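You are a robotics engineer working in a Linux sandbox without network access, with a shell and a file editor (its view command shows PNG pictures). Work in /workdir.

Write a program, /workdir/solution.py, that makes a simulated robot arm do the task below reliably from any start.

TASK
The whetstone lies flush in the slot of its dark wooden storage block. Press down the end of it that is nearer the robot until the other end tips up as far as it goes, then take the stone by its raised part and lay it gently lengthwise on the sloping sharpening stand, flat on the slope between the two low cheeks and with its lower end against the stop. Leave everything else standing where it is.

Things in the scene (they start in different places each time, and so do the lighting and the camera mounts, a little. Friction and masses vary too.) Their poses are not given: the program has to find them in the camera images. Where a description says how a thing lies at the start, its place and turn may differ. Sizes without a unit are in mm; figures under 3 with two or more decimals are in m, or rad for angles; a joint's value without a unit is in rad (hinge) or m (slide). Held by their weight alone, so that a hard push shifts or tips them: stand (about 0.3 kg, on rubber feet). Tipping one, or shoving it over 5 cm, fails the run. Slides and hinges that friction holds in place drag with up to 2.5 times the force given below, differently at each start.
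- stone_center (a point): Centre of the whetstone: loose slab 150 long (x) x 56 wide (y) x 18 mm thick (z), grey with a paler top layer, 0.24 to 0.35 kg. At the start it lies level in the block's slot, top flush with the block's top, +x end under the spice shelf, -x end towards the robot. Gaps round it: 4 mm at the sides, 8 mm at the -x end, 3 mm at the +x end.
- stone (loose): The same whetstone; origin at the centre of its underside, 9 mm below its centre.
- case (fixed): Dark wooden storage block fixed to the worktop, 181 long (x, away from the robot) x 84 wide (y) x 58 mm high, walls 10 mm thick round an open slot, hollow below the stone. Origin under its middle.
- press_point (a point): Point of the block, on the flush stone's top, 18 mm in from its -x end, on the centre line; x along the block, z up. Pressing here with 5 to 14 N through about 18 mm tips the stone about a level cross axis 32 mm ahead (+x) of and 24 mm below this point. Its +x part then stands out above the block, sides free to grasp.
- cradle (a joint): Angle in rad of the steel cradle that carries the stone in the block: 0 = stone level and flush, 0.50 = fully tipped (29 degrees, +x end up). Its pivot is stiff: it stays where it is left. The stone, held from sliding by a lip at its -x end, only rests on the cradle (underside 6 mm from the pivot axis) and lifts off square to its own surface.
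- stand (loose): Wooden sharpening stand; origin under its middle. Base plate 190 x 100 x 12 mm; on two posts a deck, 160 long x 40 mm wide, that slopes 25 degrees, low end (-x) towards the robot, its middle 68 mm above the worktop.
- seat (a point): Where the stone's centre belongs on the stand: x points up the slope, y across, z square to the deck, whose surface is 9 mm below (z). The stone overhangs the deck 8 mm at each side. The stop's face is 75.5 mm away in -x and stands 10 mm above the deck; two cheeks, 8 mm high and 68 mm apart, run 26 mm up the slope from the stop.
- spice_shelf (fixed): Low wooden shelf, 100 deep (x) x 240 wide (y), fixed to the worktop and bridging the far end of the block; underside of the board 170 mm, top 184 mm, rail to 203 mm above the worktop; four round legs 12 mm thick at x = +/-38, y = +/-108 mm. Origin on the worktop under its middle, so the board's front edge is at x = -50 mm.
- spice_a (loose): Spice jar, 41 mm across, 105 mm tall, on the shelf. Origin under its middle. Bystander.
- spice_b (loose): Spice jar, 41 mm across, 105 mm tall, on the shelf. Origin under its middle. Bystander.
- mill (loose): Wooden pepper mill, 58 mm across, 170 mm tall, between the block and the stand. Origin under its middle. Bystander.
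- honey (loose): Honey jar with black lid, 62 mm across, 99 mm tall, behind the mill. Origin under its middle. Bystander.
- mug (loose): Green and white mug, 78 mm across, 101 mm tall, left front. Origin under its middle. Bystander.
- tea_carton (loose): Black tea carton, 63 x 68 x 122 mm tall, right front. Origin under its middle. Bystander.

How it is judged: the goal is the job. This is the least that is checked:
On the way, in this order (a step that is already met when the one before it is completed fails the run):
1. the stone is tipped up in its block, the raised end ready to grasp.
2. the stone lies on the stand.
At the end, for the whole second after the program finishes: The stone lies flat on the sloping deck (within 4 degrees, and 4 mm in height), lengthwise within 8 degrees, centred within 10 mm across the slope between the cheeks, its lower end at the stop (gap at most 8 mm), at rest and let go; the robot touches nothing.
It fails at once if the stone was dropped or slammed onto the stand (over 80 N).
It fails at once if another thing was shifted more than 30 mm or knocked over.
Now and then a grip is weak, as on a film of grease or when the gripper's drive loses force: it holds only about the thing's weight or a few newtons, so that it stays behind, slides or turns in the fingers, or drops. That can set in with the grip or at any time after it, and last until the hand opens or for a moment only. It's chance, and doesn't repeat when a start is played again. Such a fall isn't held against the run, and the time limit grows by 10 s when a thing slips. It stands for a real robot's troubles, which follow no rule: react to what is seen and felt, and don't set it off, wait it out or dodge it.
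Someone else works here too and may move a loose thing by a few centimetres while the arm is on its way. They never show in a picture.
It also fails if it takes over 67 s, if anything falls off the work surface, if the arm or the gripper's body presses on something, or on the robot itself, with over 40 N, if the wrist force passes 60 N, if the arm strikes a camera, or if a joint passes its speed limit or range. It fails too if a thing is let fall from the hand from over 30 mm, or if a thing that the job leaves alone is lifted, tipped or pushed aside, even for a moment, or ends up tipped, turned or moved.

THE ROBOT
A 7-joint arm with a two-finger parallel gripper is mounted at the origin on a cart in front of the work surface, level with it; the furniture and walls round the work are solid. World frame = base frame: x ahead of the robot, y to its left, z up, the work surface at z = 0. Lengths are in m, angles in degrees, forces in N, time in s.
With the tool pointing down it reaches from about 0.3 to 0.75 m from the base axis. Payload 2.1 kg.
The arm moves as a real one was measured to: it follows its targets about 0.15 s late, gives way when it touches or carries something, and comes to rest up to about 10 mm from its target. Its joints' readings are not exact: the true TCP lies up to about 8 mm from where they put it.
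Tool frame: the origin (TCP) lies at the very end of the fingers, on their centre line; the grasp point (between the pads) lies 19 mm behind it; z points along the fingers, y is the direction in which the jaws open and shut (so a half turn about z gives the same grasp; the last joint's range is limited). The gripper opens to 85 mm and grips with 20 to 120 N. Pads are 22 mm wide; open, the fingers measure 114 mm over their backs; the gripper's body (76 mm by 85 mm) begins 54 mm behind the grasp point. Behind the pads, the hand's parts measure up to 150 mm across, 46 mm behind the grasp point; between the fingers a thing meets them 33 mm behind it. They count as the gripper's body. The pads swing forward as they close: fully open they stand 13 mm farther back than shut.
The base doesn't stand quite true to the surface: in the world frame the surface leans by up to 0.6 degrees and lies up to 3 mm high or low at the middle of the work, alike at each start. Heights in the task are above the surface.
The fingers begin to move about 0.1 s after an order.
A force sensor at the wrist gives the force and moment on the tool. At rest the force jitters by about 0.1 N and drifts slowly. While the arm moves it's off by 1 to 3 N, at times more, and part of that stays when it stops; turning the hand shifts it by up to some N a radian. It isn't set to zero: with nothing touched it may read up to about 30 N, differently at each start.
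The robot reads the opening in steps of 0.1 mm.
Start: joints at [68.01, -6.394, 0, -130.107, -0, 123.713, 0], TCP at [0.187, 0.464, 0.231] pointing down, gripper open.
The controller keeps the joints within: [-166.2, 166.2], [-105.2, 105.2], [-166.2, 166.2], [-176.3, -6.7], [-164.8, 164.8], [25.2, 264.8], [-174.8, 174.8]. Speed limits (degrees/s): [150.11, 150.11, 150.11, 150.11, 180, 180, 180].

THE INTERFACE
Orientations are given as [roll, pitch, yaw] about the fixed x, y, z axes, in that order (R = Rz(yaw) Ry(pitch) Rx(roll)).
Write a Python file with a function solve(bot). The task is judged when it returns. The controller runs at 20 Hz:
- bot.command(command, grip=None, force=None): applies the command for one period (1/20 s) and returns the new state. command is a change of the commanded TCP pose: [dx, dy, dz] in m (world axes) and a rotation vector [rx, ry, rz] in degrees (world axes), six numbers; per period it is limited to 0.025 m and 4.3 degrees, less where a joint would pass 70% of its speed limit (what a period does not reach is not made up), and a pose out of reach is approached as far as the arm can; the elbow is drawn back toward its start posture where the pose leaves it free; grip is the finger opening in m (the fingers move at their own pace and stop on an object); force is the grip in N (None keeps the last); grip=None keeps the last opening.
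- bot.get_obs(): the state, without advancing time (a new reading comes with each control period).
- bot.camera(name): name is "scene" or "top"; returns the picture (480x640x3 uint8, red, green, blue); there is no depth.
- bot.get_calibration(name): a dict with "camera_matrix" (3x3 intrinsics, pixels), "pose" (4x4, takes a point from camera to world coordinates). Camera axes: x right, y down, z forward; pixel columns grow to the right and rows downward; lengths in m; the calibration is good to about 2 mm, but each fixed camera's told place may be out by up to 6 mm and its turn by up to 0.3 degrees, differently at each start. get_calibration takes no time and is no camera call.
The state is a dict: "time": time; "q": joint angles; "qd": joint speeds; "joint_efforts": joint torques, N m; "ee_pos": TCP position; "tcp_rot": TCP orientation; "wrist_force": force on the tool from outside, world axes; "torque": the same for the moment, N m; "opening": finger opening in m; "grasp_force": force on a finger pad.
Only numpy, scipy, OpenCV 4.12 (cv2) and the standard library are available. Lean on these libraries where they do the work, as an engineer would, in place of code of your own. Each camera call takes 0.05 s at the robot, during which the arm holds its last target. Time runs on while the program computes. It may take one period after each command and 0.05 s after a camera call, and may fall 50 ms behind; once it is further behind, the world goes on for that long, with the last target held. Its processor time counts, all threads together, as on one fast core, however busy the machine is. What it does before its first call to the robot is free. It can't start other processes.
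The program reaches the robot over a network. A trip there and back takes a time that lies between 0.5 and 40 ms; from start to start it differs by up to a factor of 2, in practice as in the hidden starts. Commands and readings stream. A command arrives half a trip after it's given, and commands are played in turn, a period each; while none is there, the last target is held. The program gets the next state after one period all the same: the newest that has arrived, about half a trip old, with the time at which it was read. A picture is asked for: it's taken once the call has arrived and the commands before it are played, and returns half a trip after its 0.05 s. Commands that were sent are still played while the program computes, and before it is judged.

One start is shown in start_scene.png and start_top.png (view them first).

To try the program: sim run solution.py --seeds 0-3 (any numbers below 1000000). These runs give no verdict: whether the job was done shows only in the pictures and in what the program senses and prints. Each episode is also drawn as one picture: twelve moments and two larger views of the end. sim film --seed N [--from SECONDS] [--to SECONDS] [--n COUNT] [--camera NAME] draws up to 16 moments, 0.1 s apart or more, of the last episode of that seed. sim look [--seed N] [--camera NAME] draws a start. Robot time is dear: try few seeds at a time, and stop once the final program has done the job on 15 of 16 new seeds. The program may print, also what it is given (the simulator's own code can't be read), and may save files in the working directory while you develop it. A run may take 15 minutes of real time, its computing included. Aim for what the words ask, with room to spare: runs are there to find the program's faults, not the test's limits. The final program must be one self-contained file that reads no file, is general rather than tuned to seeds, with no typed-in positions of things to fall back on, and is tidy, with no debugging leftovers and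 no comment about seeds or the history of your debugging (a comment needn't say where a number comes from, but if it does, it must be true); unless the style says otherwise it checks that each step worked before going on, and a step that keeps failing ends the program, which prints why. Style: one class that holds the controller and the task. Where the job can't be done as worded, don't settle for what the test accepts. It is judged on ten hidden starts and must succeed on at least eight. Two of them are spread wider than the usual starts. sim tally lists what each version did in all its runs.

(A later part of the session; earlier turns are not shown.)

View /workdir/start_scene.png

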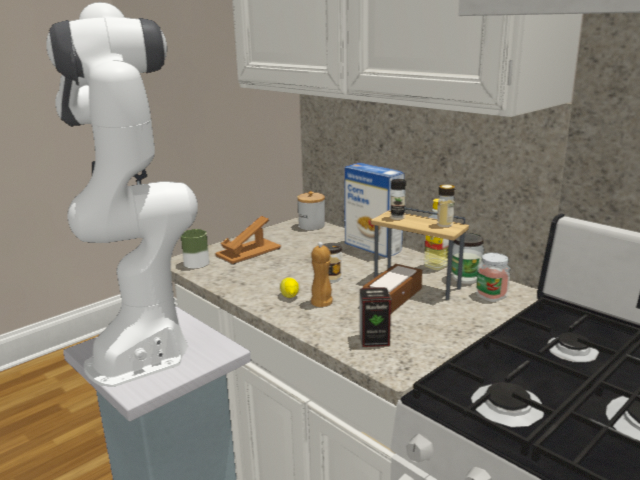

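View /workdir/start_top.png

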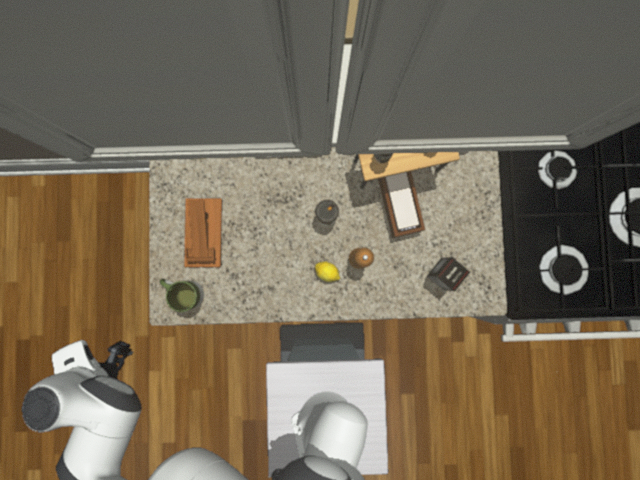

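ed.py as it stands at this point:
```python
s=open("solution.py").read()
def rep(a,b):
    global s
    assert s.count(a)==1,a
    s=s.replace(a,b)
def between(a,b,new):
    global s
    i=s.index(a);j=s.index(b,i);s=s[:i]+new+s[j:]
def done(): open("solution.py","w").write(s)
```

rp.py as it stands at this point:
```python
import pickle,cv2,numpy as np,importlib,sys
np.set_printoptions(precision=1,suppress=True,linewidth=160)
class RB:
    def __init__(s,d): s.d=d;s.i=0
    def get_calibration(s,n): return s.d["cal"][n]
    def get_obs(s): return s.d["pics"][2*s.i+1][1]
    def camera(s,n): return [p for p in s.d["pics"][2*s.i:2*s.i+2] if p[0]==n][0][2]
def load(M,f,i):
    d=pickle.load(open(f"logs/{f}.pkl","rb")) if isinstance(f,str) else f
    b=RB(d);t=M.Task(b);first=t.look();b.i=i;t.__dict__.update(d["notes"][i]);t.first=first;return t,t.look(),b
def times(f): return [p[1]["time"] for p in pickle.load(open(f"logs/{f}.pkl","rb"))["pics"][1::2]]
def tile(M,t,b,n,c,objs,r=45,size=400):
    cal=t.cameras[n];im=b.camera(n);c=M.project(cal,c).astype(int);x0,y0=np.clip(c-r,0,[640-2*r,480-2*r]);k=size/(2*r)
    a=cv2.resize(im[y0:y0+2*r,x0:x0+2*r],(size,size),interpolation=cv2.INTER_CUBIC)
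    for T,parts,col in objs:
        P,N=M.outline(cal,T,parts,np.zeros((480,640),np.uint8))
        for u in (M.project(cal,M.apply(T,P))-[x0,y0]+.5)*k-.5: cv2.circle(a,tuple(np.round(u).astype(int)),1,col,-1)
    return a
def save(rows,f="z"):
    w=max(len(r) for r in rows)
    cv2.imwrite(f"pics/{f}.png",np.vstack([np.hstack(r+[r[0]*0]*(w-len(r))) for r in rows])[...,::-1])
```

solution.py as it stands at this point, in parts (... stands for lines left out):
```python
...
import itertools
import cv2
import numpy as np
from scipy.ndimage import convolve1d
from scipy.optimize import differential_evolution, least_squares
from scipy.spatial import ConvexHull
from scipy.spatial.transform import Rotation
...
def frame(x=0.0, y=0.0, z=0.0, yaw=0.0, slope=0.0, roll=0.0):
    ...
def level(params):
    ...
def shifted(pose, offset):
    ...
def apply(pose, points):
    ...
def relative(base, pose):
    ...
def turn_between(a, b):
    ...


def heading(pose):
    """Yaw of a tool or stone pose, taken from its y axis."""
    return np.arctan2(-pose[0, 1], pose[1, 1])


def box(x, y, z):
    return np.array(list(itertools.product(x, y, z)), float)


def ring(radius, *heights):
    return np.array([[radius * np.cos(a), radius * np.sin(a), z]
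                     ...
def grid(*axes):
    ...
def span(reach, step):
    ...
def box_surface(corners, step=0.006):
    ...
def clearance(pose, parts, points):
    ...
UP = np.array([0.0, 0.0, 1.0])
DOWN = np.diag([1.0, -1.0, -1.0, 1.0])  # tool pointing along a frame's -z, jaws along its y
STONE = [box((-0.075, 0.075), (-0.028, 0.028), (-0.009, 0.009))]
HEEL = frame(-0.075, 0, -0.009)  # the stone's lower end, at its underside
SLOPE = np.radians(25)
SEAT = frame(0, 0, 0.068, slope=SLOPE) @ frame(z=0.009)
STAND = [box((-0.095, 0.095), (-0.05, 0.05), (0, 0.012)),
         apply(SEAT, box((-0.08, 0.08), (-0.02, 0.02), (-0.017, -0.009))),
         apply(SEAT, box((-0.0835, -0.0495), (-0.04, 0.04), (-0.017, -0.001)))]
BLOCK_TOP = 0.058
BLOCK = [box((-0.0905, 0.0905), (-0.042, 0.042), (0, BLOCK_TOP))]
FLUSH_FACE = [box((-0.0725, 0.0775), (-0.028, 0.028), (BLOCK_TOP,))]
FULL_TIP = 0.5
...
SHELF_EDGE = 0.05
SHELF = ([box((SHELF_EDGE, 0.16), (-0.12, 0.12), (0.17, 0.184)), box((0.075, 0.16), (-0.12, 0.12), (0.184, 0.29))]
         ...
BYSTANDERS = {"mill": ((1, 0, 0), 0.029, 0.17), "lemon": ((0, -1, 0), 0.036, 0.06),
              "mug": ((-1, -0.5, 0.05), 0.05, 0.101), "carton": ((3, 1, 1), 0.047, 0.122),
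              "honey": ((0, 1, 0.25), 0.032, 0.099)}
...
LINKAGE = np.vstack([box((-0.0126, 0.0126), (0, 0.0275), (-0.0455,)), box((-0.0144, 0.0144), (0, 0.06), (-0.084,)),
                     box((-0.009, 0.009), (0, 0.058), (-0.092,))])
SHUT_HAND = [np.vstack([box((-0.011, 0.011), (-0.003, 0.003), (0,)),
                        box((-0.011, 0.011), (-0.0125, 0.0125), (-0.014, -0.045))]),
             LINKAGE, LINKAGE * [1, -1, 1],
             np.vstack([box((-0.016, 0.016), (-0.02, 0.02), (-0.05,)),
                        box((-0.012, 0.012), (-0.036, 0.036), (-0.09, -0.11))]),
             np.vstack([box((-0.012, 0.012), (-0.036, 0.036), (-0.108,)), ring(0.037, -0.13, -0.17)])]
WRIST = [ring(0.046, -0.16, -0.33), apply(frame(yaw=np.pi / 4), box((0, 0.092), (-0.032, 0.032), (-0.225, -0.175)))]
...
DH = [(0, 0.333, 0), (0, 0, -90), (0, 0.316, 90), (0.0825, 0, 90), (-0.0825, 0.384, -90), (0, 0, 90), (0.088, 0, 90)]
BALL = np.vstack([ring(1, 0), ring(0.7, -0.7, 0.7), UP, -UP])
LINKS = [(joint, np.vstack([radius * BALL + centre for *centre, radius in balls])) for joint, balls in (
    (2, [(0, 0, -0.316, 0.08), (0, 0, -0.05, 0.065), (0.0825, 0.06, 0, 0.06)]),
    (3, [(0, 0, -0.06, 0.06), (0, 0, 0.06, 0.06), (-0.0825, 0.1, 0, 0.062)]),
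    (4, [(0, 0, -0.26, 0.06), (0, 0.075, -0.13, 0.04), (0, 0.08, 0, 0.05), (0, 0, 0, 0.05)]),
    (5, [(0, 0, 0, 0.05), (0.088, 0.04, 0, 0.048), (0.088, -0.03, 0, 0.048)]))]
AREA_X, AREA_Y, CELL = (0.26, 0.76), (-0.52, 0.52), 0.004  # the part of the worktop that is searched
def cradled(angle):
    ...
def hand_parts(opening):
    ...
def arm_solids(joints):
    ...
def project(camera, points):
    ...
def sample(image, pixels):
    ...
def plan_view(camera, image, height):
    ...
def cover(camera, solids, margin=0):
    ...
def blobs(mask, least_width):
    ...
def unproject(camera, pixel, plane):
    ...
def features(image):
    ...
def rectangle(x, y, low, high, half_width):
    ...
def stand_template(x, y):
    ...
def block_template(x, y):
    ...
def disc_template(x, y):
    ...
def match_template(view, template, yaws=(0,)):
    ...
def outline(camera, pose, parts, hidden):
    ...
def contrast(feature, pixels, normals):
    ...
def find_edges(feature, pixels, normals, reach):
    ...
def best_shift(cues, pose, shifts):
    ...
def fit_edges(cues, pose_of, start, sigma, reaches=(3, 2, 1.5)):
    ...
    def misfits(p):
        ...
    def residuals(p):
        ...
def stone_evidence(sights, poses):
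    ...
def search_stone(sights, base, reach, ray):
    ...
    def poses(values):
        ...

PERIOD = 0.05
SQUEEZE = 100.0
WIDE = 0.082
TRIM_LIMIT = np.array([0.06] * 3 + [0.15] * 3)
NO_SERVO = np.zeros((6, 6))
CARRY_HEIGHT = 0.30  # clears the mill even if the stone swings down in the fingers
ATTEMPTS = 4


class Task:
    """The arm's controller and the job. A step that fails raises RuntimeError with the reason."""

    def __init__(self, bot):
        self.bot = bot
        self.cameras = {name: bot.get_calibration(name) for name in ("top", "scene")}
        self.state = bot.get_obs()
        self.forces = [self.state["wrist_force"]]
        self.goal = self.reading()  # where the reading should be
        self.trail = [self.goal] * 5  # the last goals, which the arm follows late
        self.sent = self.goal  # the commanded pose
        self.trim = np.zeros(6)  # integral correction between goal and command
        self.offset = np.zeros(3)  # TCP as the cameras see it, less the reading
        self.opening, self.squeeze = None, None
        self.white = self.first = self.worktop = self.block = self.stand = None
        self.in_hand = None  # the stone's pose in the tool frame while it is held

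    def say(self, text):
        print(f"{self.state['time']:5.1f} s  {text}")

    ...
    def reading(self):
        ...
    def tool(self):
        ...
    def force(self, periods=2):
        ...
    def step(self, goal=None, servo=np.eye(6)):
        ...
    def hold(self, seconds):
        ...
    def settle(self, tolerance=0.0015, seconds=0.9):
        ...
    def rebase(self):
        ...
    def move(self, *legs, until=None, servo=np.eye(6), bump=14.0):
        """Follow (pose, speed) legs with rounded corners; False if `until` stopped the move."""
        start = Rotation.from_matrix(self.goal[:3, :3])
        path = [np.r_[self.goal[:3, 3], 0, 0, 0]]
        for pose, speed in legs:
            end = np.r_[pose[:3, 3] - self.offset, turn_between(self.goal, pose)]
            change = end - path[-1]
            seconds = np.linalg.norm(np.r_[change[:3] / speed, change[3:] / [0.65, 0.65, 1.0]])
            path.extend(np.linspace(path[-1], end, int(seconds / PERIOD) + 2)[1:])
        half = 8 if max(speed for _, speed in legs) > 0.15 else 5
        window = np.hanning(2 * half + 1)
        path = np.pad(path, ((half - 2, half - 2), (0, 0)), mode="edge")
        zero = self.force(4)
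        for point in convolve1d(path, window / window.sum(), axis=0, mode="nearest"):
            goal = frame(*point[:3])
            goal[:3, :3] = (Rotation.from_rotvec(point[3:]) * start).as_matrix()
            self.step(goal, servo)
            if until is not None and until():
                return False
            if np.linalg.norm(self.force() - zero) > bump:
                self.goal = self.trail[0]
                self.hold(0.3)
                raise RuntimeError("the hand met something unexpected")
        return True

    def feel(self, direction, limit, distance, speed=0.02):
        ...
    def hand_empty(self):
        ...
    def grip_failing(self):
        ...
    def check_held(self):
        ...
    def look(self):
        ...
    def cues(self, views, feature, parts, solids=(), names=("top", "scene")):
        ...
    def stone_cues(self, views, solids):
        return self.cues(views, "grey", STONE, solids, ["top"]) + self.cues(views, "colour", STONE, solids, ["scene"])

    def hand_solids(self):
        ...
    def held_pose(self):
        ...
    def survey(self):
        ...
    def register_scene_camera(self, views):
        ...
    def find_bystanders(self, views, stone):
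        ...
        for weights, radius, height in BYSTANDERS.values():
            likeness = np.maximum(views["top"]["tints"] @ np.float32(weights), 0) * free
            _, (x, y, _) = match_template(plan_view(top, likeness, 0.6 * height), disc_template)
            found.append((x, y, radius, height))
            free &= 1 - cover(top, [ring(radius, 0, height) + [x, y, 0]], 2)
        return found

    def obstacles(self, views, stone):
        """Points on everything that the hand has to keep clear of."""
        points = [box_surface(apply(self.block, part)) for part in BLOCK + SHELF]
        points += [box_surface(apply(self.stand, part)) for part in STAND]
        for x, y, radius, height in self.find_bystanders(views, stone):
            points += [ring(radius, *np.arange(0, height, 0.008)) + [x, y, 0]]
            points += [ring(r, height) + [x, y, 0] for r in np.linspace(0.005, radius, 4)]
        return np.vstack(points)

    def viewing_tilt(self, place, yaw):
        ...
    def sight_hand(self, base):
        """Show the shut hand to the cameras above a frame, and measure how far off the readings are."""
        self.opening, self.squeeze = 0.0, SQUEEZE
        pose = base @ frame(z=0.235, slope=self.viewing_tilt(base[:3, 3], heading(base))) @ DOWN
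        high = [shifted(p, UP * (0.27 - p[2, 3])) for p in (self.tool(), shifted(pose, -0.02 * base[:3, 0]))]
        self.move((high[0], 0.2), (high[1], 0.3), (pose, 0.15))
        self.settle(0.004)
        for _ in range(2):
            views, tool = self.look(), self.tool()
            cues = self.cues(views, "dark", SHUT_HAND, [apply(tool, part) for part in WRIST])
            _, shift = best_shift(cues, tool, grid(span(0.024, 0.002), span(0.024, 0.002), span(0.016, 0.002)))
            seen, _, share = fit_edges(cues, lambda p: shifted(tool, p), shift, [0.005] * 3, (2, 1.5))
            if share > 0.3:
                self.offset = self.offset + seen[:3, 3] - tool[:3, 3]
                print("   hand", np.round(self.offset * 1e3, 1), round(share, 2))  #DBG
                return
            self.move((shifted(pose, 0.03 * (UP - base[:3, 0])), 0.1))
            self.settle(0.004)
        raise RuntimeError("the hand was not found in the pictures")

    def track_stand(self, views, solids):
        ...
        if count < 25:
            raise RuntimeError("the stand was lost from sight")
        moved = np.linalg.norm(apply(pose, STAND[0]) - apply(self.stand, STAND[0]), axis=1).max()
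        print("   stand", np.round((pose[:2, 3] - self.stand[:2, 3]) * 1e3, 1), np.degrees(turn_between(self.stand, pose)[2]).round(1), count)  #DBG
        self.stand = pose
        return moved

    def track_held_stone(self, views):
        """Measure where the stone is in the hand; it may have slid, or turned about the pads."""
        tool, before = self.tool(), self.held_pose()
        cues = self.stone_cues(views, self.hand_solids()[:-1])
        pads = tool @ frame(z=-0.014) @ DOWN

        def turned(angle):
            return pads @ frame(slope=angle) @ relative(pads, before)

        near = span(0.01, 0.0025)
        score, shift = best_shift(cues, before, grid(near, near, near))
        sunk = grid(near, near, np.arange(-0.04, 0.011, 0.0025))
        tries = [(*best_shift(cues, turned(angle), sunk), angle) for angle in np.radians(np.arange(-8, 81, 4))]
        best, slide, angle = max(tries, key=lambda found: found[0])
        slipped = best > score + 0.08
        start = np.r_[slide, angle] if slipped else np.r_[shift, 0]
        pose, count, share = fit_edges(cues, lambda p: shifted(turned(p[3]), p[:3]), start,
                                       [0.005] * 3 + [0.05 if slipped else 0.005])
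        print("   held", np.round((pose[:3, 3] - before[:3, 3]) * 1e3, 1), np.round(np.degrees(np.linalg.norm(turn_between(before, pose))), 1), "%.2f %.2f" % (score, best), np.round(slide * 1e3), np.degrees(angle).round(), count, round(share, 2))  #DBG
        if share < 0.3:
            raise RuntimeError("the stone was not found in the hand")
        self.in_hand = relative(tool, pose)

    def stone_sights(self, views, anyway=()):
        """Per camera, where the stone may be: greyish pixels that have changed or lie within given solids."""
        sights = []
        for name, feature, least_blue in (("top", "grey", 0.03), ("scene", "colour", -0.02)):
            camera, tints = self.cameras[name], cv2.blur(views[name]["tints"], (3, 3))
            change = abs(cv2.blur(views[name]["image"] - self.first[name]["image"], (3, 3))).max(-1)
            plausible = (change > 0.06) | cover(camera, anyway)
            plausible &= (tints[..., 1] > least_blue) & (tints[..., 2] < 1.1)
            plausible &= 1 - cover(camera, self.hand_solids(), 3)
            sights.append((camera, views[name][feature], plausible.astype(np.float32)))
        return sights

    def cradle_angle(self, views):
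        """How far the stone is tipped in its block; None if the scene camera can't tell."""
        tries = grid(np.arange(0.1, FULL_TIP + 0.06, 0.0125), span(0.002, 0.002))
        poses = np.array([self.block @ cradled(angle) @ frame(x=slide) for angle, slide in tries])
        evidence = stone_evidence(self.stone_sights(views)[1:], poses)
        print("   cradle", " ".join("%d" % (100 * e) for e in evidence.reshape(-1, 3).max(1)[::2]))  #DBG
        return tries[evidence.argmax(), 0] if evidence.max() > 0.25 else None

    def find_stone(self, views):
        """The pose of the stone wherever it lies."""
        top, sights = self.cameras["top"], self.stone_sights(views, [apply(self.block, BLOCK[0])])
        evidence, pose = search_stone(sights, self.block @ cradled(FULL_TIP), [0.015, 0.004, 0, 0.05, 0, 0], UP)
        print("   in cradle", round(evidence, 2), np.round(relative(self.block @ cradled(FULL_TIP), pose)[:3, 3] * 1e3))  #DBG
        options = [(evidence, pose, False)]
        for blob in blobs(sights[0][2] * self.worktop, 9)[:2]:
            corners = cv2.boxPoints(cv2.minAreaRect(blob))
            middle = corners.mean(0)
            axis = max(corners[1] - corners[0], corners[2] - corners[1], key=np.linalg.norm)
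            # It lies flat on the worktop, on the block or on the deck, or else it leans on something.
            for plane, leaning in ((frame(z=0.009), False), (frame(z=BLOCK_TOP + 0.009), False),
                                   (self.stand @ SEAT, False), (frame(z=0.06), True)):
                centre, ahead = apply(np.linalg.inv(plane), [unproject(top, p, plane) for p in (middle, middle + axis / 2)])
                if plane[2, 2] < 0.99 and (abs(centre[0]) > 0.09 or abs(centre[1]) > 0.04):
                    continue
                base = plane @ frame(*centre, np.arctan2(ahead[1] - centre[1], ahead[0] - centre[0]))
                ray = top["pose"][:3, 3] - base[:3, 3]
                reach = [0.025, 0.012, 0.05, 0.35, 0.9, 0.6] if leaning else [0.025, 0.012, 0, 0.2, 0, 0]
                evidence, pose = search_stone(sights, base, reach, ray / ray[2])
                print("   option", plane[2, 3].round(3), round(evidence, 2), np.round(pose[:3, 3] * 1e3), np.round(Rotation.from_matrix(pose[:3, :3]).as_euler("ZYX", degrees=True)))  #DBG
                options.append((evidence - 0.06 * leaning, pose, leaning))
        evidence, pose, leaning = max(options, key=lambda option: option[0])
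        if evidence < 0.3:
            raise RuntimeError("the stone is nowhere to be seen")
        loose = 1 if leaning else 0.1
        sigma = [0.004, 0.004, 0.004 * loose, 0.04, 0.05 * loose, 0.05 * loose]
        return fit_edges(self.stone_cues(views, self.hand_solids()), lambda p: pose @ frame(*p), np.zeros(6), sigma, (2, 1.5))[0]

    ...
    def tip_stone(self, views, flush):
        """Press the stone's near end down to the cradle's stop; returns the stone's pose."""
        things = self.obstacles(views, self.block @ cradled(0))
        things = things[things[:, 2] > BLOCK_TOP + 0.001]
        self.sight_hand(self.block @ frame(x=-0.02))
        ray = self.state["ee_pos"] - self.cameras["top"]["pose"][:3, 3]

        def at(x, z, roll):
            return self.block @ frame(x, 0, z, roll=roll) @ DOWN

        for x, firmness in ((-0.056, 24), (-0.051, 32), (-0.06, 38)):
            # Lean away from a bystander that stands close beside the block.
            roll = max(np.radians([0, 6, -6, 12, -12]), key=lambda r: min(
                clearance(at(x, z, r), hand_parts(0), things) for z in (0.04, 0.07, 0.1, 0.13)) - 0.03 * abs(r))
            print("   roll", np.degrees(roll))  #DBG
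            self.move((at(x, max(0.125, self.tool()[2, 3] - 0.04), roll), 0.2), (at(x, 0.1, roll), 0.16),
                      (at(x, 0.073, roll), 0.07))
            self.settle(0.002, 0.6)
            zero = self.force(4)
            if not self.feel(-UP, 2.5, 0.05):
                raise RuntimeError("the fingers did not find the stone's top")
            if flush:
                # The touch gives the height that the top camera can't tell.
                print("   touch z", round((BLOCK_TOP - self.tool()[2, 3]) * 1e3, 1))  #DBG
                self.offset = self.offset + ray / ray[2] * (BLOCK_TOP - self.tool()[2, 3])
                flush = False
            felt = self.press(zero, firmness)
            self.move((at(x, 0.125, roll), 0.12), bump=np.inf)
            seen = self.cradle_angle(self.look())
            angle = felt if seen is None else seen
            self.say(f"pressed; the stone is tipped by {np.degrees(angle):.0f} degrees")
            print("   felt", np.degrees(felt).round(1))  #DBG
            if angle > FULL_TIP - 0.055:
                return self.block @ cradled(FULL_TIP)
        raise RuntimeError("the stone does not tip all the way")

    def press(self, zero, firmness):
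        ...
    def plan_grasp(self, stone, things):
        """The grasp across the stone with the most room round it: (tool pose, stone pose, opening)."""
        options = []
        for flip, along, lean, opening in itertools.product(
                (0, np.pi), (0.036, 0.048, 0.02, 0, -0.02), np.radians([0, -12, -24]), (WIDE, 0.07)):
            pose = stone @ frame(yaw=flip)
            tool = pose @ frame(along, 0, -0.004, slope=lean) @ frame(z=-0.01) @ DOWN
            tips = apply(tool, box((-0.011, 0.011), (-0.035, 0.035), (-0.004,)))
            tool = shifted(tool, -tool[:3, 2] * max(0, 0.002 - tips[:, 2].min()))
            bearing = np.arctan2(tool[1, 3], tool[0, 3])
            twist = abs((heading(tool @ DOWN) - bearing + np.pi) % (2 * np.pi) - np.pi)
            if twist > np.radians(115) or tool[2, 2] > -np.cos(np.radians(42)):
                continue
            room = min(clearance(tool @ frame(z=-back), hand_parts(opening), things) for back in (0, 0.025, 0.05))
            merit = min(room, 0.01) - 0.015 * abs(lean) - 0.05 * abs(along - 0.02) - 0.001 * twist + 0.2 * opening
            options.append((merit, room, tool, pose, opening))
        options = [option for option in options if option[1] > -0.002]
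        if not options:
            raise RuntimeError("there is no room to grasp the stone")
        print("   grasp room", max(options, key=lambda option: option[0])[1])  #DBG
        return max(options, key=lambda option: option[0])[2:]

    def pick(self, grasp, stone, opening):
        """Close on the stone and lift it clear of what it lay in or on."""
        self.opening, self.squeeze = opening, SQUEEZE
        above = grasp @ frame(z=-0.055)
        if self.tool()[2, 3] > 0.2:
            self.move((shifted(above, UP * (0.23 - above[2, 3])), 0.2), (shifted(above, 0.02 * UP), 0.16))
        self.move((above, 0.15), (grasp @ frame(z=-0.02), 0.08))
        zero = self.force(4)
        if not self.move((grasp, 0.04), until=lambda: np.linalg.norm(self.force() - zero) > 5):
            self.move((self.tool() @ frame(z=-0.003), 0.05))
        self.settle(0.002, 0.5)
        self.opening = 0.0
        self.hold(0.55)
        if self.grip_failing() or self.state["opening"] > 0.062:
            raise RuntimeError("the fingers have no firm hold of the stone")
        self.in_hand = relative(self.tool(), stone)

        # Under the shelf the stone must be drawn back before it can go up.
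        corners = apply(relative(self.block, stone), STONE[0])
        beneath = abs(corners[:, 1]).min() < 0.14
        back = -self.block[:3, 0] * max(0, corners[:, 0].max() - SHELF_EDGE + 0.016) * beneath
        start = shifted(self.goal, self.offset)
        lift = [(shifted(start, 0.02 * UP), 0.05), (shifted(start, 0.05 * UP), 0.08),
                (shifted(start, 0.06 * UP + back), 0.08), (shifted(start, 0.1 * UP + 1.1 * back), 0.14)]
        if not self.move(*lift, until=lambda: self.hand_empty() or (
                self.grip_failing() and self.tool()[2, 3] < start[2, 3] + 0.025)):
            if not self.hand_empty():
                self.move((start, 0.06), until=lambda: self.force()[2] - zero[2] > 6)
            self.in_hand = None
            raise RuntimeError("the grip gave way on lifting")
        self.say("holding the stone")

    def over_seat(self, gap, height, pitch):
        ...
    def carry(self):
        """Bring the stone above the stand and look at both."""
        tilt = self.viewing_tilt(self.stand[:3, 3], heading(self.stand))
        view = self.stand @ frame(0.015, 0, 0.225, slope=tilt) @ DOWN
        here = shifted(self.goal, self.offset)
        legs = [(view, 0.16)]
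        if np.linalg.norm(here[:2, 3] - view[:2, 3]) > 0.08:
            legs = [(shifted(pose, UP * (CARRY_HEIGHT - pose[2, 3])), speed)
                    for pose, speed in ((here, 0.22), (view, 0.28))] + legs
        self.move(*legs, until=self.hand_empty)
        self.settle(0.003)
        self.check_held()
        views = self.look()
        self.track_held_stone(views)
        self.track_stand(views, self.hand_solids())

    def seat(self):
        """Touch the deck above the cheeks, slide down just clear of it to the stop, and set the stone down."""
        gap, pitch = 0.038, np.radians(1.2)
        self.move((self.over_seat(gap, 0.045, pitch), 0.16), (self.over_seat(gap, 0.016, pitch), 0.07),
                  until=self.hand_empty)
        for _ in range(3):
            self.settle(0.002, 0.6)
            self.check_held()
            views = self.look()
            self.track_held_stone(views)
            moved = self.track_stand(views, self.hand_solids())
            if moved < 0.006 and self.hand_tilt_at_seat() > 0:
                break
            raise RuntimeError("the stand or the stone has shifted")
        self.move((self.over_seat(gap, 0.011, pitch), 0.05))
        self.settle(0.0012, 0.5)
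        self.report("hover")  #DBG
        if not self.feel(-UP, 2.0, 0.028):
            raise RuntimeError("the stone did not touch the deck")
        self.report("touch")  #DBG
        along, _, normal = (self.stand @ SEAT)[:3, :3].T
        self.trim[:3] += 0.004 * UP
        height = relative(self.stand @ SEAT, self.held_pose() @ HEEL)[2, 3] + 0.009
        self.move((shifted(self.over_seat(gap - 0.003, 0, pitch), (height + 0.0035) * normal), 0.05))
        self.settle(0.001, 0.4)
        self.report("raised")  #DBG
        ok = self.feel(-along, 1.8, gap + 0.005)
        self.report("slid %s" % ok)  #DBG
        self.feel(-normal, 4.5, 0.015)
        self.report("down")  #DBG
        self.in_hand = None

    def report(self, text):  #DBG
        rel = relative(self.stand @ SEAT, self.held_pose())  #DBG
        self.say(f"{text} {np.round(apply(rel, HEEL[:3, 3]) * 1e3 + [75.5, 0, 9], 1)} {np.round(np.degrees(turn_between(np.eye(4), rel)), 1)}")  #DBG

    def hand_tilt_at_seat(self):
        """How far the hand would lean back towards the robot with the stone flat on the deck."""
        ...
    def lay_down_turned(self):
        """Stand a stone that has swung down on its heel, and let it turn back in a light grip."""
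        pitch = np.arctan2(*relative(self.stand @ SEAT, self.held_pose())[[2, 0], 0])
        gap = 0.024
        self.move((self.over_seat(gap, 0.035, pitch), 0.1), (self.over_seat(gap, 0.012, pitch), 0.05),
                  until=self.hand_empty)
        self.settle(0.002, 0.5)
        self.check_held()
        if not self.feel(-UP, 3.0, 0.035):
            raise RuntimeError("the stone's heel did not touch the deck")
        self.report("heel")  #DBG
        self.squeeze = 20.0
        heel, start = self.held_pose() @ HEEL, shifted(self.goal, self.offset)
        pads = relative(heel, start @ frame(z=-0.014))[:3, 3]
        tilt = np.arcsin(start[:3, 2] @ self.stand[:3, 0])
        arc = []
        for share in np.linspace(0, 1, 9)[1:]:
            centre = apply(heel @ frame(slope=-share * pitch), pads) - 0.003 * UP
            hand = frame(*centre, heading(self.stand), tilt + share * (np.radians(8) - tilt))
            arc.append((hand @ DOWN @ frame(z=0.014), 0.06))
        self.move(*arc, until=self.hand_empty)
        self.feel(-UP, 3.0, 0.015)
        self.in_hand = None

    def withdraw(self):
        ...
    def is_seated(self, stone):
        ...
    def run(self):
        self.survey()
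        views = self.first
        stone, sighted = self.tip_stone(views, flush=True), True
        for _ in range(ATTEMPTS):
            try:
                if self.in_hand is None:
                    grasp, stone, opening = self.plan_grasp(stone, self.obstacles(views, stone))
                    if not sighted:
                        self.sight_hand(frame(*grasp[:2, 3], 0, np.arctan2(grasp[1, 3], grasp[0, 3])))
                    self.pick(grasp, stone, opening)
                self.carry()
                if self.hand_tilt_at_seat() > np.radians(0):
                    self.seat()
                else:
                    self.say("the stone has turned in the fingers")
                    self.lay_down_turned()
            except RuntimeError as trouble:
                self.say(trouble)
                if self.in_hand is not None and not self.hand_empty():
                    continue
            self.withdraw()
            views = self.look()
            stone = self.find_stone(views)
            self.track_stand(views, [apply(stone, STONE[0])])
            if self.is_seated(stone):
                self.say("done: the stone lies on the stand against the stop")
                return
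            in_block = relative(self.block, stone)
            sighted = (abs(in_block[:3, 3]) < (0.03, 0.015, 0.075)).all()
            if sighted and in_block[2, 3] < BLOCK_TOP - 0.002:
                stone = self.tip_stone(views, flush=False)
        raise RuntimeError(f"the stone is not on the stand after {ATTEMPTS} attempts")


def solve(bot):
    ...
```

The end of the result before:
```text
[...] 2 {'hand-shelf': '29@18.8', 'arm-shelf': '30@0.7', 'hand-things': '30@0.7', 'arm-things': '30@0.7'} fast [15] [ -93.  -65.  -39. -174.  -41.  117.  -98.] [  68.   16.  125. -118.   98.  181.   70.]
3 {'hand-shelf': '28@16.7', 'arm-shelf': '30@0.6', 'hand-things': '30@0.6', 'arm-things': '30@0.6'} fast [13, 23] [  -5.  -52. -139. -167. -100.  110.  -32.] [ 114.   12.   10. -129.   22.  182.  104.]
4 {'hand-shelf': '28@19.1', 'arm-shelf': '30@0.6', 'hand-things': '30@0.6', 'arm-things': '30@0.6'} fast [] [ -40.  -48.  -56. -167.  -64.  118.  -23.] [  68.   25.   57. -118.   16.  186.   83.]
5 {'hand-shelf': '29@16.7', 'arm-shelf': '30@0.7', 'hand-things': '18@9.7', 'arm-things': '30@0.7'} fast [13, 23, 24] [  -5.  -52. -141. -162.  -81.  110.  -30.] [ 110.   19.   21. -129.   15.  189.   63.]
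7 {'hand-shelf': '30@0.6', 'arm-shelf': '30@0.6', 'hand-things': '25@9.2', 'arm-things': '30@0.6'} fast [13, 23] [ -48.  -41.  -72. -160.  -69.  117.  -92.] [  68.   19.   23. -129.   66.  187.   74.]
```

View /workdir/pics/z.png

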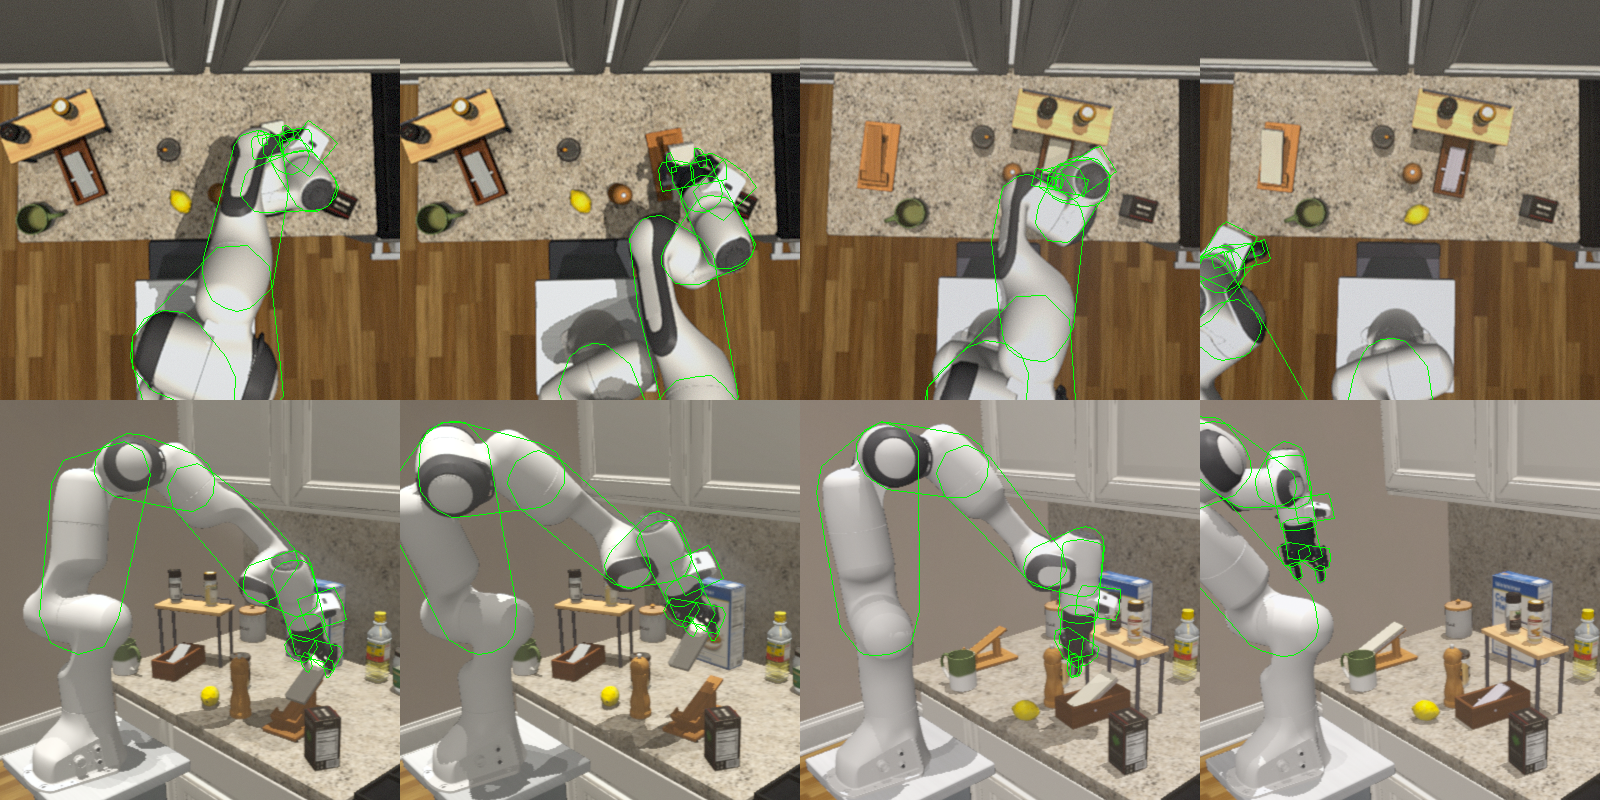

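```bash
cd /workdir; python3 - <<'E'
from ed import *
rep('''        zero = self.force(4)
        for point in convolve1d(path, window / window.sum(), axis=0, mode="nearest"):
            goal = frame(*point[:3])
''','''        path = convolve1d(path, window / window.sum(), axis=0, mode="nearest")
        zero, progress, pace = self.force(4), 0.0, 1.0
        while progress < len(path) - 1:
            # Slow down where the joints have to turn fast, as they do with the wrist stretched out.
            pace += 0.35 * (np.clip(pace * JOINT_PACE / (abs(self.state["qd"]).max() + 1), 0.25, 1) - pace)
            progress += pace
            point = np.array([np.interp(progress, range(len(path)), column) for column in path.T])
            goal = frame(*point[:3])
''')
rep('''ATTEMPTS = 4
''','''JOINT_PACE = 60.0  # degrees/s
ATTEMPTS = 5
''')
between('''        high = [shifted(p, UP''','''        self.settle(0.004)
        for _''','''        here, there = self.tool(), shifted(pose, 0.035 * UP - 0.02 * base[:3, 0])
        legs = [(shifted(here, UP * (0.26 - here[2, 3])), 0.2), (there, 0.3), (pose, 0.15)]
        if abs(bearing(there) - bearing(here)) > 0.7:
            # Swing round the base, hand upright, so that the elbow doesn't fold up.
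            midway = (bearing(there) + bearing(here)) / 2
            legs.insert(1, (frame(yaw=midway) @ frame(0.44, 0, 0.27, slope=0.15) @ DOWN, 0.3))
        self.move(*legs)
''')
rep('''def box(x, y, z):''','''def bearing(pose):
    """Direction of a pose's place from the robot's base."""
    return np.arctan2(pose[1, 3], pose[0, 3])


def box(x, y, z):''')
rep('''            bearing = np.arctan2(tool[1, 3], tool[0, 3])
            twist = abs((heading(tool @ DOWN) - bearing + np.pi)''','''            twist = abs((heading(tool @ DOWN) - bearing(tool) + np.pi)''')
rep("np.arctan2(grasp[1, 3], grasp[0, 3])","bearing(grasp)")
rep('''"""Yaw of a tool or stone pose, taken from its y axis."""''','''"""Yaw of a pose, taken from its y axis."""''')
rep("self.sight_hand(self.block @ frame(x=-0.02))","self.sight_hand(self.block @ frame(x=-0.01))")
rep('''            self.move((at(x, 0.125, roll), 0.12), bump=np.inf)''','''            self.move((at(x, 0.14, roll), 0.14), bump=np.inf)''')
rep("max(0.125, self.tool()[2, 3] - 0.04)","max(0.14, self.tool()[2, 3] - 0.04)")
rep('''        above = grasp @ frame(z=-0.055)
        if self.tool()[2, 3] > 0.2:
            self.move((shifted(above, UP * (0.23 - above[2, 3])), 0.2), (shifted(above, 0.02 * UP), 0.16))
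        self.move((above, 0.15), (grasp @ frame(z=-0.02), 0.08))
''','''        above = grasp @ frame(z=-0.08)
        legs = [(above, 0.15), (grasp @ frame(z=-0.02), 0.09)]
        if self.tool()[2, 3] > 0.2:
            legs.insert(0, (shifted(above, UP * (0.23 - above[2, 3])), 0.2))
        self.move(*legs)
''')
rep("for back in (0, 0.025, 0.05))","for back in (0, 0.03, 0.06))")
rep('''        return self.cues(views, "grey", STONE, solids, ["top"]) + self.cues(views, "colour", STONE, solids, ["scene"])''',
'''        return self.cues(views, "grey", STONE, solids, ["top"]) + self.cues(views, "colour", STONE, solids)''')
rep("def track_held_stone(self, views):","def track_held_stone(self, views, reach):")
rep('''        near = span(0.01, 0.0025)
        score''','''        near = span(reach, 0.0025)
        score''')
rep("np.arange(-0.04, 0.011, 0.0025))","np.arange(-0.04, reach, 0.0025))")
rep('''        start = np.r_[slide, angle] if slipped else np.r_[shift, 0]
''','''        start = np.r_[slide, angle] if slipped else np.r_[shift, 0]
''')
rep("[0.005] * 3 + [0.05 if slipped else 0.005])","[0.005] * 3 + [0.05] if slipped else [reach / 3] * 3 + [0.005])")
rep('''        self.track_held_stone(views)
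        self.track_stand(views, self.hand_solids())
''','''        self.track_held_stone(views, 0.0175)
        self.track_stand(views, self.hand_solids())
''')
between("        gap, pitch = 0.038","    def report(",'''        gap, pitch = 0.038, np.radians(1.2)
        zero = self.force(4)
        self.move((self.over_seat(gap, 0.055, pitch), 0.16), (self.over_seat(gap, 0.028, pitch), 0.08),
                  until=lambda: self.hand_empty() or self.force()[2] - zero[2] > 6)
        self.settle(0.002, 0.6)
        self.check_held()
        views = self.look()
        self.track_held_stone(views, 0.005)
        if self.track_stand(views, self.hand_solids()) > 0.007:
            raise RuntimeError("the stand has been moved")
        if self.hand_tilt_at_seat() < 0:
            raise RuntimeError("the stone has shifted in the fingers")
        self.move((self.over_seat(gap, 0.011, pitch), 0.05))
        self.settle(0.0012, 0.5)
        self.check_held()
        self.report("hover")  #DBG
        if not self.feel(-UP, 2.0, 0.028):
            raise RuntimeError("the stone did not touch the deck")
        self.report("touch")  #DBG
        deck = self.stand @ SEAT
        along, _, normal = deck[:3, :3].T
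        height = relative(deck, self.held_pose() @ HEEL)[2, 3] + 0.009
        self.trim[:3] += 0.004 * UP  # takes back what the command had run ahead into the deck
        self.move((shifted(self.over_seat(gap - 0.003, 0, pitch), (height + 0.003) * normal), 0.05))
        self.settle(0.001, 0.4)
        self.report("raised")  #DBG
        ok = self.feel(-along, 1.8, gap + 0.007)
        self.trim[:3] += 0.002 * along
        self.report("slid %s" % ok)  #DBG
        if self.track_stand(self.look(), self.hand_solids()) > 0.012:
            raise RuntimeError("the stand has been moved")
        if not self.feel(-normal, 4.0, 0.018):
            raise RuntimeError("the deck does not carry the stone")
        self.report("down")  #DBG

''')
rep('''        self.feel(-UP, 3.0, 0.015)
        self.in_hand = None
''','''        self.feel(-UP, 3.0, 0.015)
''')
rep('''        self.in_hand = None
        if not self.hand_empty():
            self.opening = 0.074
            self.hold(0.4)
''','''        self.in_hand, self.opening = None, 0.074
        self.hold(0.4)
''')
between("    def stone_sights(","    def cradle_angle",'''    def stone_sights(self, views, anyway=()):
        """Per camera, where the stone may be: greyish pixels that have changed or lie within given solids."""
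        sights = []
        for name, camera in self.cameras.items():
            tints = cv2.blur(views[name]["tints"], (3, 3))
            change = abs(cv2.blur(views[name]["image"] - self.first[name]["image"], (3, 3))).max(-1)
            plausible = (change > 0.06) | cover(camera, anyway)
            plausible &= (tints[..., 1] > -0.02) & (tints[..., 2] < 1.1)
            if name == "top":
                # Unlike a shadow on the speckled worktop, the stone is even and less yellow.
                darkness = cv2.GaussianBlur(views[name]["tints"][..., 2], (3, 3), 0)
                even = (cv2.blur(darkness ** 2, (7, 7)) - cv2.blur(darkness, (7, 7)) ** 2) < 0.016 ** 2
                even = cv2.morphologyEx(even.astype(np.uint8), cv2.MORPH_OPEN, np.ones((3, 3), np.uint8))
                plausible &= cv2.dilate(even, None, iterations=5) | (tints[..., 1] > 0.045)
            plausible &= 1 - cover(camera, self.hand_solids(), 3)
            sights.append((camera, views[name]["colour"], plausible.astype(np.float32)))
        return sights

''')
rep('''        evidence, pose = search_stone(sights, self.block @ cradled''','''        solid = self.furniture()
        evidence, pose = search_stone(sights, self.block @ cradled''')
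rep('''options = [(evidence, pose, False)]
''','''options = [(evidence + 0.1, pose, False)]  # the block hides part of it
''')
rep('''                options.append((evidence - 0.06 * leaning, pose, leaning))
''','''                if min(clearance(pose, STONE, solid), apply(pose, STONE[0])[:, 2].min()) > -0.006:
                    options.append((evidence - 0.1 * leaning, pose, leaning))
                else: print("      (no)")  #DBG
''')
rep("if evidence < 0.3:","if evidence < 0.45:")
between("    def obstacles(","        for x, y, radius, height in self.find_by",'''    def furniture(self):
        """Points on the block's walls, the shelf and the stand."""
        walls = box_surface(BLOCK[0])
        walls = walls[(abs(walls[:, :2]) > (0.08, 0.0315)).any(1)]
        return np.vstack([apply(self.block, walls)] + [box_surface(apply(self.block, part)) for part in SHELF]
                         + [box_surface(apply(self.stand, part)) for part in STAND])

    def obstacles(self, views, stone):
        """Points on everything that the hand has to keep clear of."""
        points = [self.furniture()]
''')
done()
E
cat > t6.py <<'E'
from rp import *
import solution as M,time,io,contextlib
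def full(f,i):
    d=pickle.load(open(f"logs/{f}.pkl","rb"))
    t2=M.Task(RB(d));t2.survey();t,v,b=load(M,d,i);t.worktop=t2.worktop;t.first=t2.first;return t,v,b
if __name__=="__main__":
  R=[]
  for a in sys.argv[1:]:
    f,i=a.split(",");t,v,b=full(f,int(i));print(a);t.in_hand=None
    try: T=t.find_stone(v);t.track_stand(v,[M.apply(T,M.STONE[0])]);t.is_seated(T)
    except RuntimeError as e: print(e);T=t.stand
    m=t.stone_sights(v,[M.apply(t.block,M.BLOCK[0])])[0][2]
    im=b.camera("top").copy();im[m>0]=im[m>0]//2+np.uint8([0,0,127])
    R.append([tile(M,t,b,n,T[:3,3],[(T,M.STONE,(0,255,0))],45,260) for n in("top","scene")]+[im[110:370,120:540]])
  save([[np.hstack(r) for r in R[i:i+2]] for i in range(0,len(R),2)])
E
python3 t6.py s6,5 s7,5 s0,5 s1,5 s5,5 s4,5
cat > t7.py <<'E'
from t6 import *
for f in sys.argv[1:]:
    print(f)
    t,v,b=full(f,3);t0=time.process_time();t.track_held_stone(v,.0175);dt=time.process_time()-t0;ih=t.in_hand
    t,v,b=full(f,4);t.in_hand=ih;t.track_held_stone(v,.005);t.track_stand(v,t.hand_solids())
print(dt)
E
python3 t7.py s0 s1 s2 s3 s4 s5 s6 s7
```

View /workdir/pics/z.png

```text
s6,5
   in cradle 0.24 [ 4. -4.  0.]
   option 0.009 0.48 [480. 354.   9.] [1. 0. 0.]
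   option 0.067 0.59 [478. 338.  67.] [0. 0. 0.]
      (no)
   option 0.076 0.86 [475. 337.  75.] [ -6. -25.   1.]
      (no)
   option 0.06 0.88 [474. 334.  84.] [ -6. -23. -18.]
   option 0.009 0.25 [ 470. -162.    9.] [-11.   0.   0.]
   option 0.067 0.35 [ 432. -153.   67.] [-7.  0.  0.]
   option 0.06 0.47 [ 442. -138.   37.] [-14. -21. -32.]
      (no)
   stand [-2.4 -0. ] 0.2 125
   seated? [ 3.7 -1.5  8.9] [78.1 -4.2  8.2] 17.9
s7,5
   in cradle 0.27 [2. 3. 0.]
   option 0.009 0.52 [ 453. -215.    9.] [-175.    0.    0.]
   option 0.067 0.58 [ 447. -206.   67.] [-173.    0.    0.]
      (no)
   option 0.076 0.86 [ 451. -204.   74.] [-172.   25.   -0.]
      (no)
   option 0.06 0.94 [ 450. -206.   79.] [-171.   23.    2.]
   option 0.009 0.24 [428. 303.   9.] [-155.    0.    0.]
      (no)
   option 0.067 0.4 [422. 291.  67.] [-156.    0.    0.]
   option 0.06 0.47 [424. 295.  44.] [-156.   11.   33.]
      (no)
   stand [-3.9 -0.5] 0.2 137
   seated? [-0.4  6.1  3.2] [74.1  6.   1.1] 0.9
s0,5
   in cradle 0.23 [-1. -4.  0.]
   option 0.009 0.51 [495. 276.   9.] [-171.    0.    0.]
   option 0.067 0.65 [491. 264.  67.] [-172.    0.    0.]
      (no)
   option 0.076 0.94 [492. 262.  76.] [-175.   25.   -1.]
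      (no)
   option 0.06 0.97 [491. 261.  78.] [-174.   24.    1.]
   option 0.009 0.34 [ 454. -195.    9.] [-10.   0.   0.]
      (no)
   option 0.067 0.39 [ 418. -184.   67.] [-7.  0.  0.]
   option 0.06 0.49 [ 432. -189.   21.] [ -0. -47.   2.]
      (no)
   stand [-1.7 -0.3] 0.1 139
   seated? [0.7 0.1 3.8] [75.1 -2.5  0.4] 1.6
s1,5
   in cradle 0.28 [4. 4. 0.]
   option 0.009 0.49 [ 501. -274.    9.] [-8.  0.  0.]
   option 0.067 0.56 [ 497. -262.   67.] [-7.  0.  0.]
      (no)
   option 0.076 0.82 [ 496. -260.   76.] [ -3. -25.   0.]
      (no)
   option 0.06 0.85 [ 495. -260.   77.] [ -3. -25.  -3.]
      (no)
   option 0.009 0.26 [425. 331.   9.] [-164.    0.    0.]
      (no)
   option 0.067 0.42 [425. 316.  67.] [-160.    0.    0.]
   option 0.06 0.53 [434. 311.  54.] [-146.   -3.   34.]
      (no)
   stand [-0.8  0.4] -0.7 110
   seated? [-15.8  -7.7 -31.8] [ 44.3 -19.3 -94.9] 24.9
s5,5
   in cradle 0.28 [2. 4. 0.]
   option 0.009 0.5 [ 479. -256.    9.] [-19.   0.   0.]
   option 0.067 0.61 [ 475. -248.   67.] [-17.   0.   0.]
      (no)
   option 0.076 0.93 [ 475. -243.   75.] [-13. -25.  -0.]
      (no)
   option 0.06 0.97 [ 473. -244.   78.] [-13. -24.  -3.]
   option 0.009 0.25 [442. 277.   9.] [-157.    0.    0.]
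      (no)
   option 0.067 0.38 [469. 263.  67.] [-153.    0.    0.]
   option 0.06 0.57 [450. 251.  69.] [-135.   -9.   33.]
   stand [-0.9  1.5] -1.0 123
   seated? [-0.3 -0.7  2.7] [74.1  1.6  0.2] 1.6
s4,5
   in cradle 0.26 [ 1. -4. -0.]
   option 0.009 0.5 [576. 196.   9.] [-6.  0.  0.]
   option 0.067 0.63 [570. 186.  67.] [-7.  0.  0.]
      (no)
   option 0.076 0.93 [568. 188.  75.] [-11. -25.   0.]
      (no)
   option 0.06 0.95 [568. 187.  77.] [-10. -24.  -2.]
      (no)
   option 0.009 0.28 [ 537. -206.    9.] [-15.   0.   0.]
      (no)
   option 0.067 0.38 [ 534. -199.   67.] [-12.   0.   0.]
   option 0.06 0.46 [ 558. -195.   18.] [ -7. -51. -22.]
      (no)
   stand [-2.5 -0.7] -0.2 139
   seated? [-14.7   6.3 -31.8] [ 45.5  13.8 -95.3] 25.1
s0
   held [ 2.8 -4.4  1.7] 0.0 0.80 0.83 [ 2. -5. -2.] -4.0 54 0.7
   held [-3.  -1.5 -2.4] 0.0 0.88 0.90 [-5.  0.  0.] 4.0 60 0.85
   stand [-0.1 -0.1] -0.3 89
s1
   held [-1.2  6.5  6.7] 0.0 0.81 0.83 [0. 5. 0.] -4.0 73 0.72
   held [-1.4  1.7 -3.3] 0.1 0.89 0.89 [-2.  0. -2.] 0.0 89 0.93
   stand [-0.2  0. ] 0.3 77
s2
   held [ 1.6 -3.2 -1.4] 0.0 0.81 0.81 [ 2. -2.  0.] 0.0 60 0.77
   held [-2.5  0.3 -2.8] 0.1 0.90 0.92 [-2.  0.  3.] 4.0 72 0.77
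   stand [17.1 -9. ] 0.0 117
s3
   held [-2.4  5.6  0.6] 0.1 0.81 0.81 [-5.  5.  0.] 0.0 70 0.83
   held [-1.9 -2.9  1.6] 0.1 0.93 0.93 [-2. -2.  3.] 0.0 72 0.97
   stand [-0.5  0.4] 0.5 80
s4
   held [ 2.9 -3.8 -0.5] 0.1 0.76 0.76 [-2. -5. -5.] 0.0 57 0.71
   held [-3.3 -0.8 -2.3] 0.0 0.87 0.89 [-2.  0.  0.] 4.0 50 0.89
   stand [-0.2  0.1] 0.1 47
s5
   held [-9.7 10.8  1.4] 0.0 0.86 0.86 [-10.  10.   0.] 0.0 68 0.7
   held [ 0.7 -2.2 -0.9] 0.1 0.94 0.94 [ 0. -2. -2.] 0.0 85 0.86
   stand [ 0.1 -0. ] 0.4 62
s6
   held [ 1.9 -3.1 -3.5] 0.1 0.70 0.70 [ 2. -5.  0.] 0.0 62 0.82
   held [ 2.1 -2.8  2.8] 0.1 0.84 0.84 [ 2. -5.  3.] 0.0 61 0.8
   stand [0.2 0.3] 0.1 94
s7
   held [-1.7  8.7  3. ] 0.1 0.88 0.88 [-2.  8.  5.] 0.0 83 0.87
   held [-5.4 -7.3  0.6] 0.0 0.90 0.91 [-5. -5.  3.] 4.0 65 0.96
   stand [0.8 0.8] 0.1 43
1.048373784999999
```

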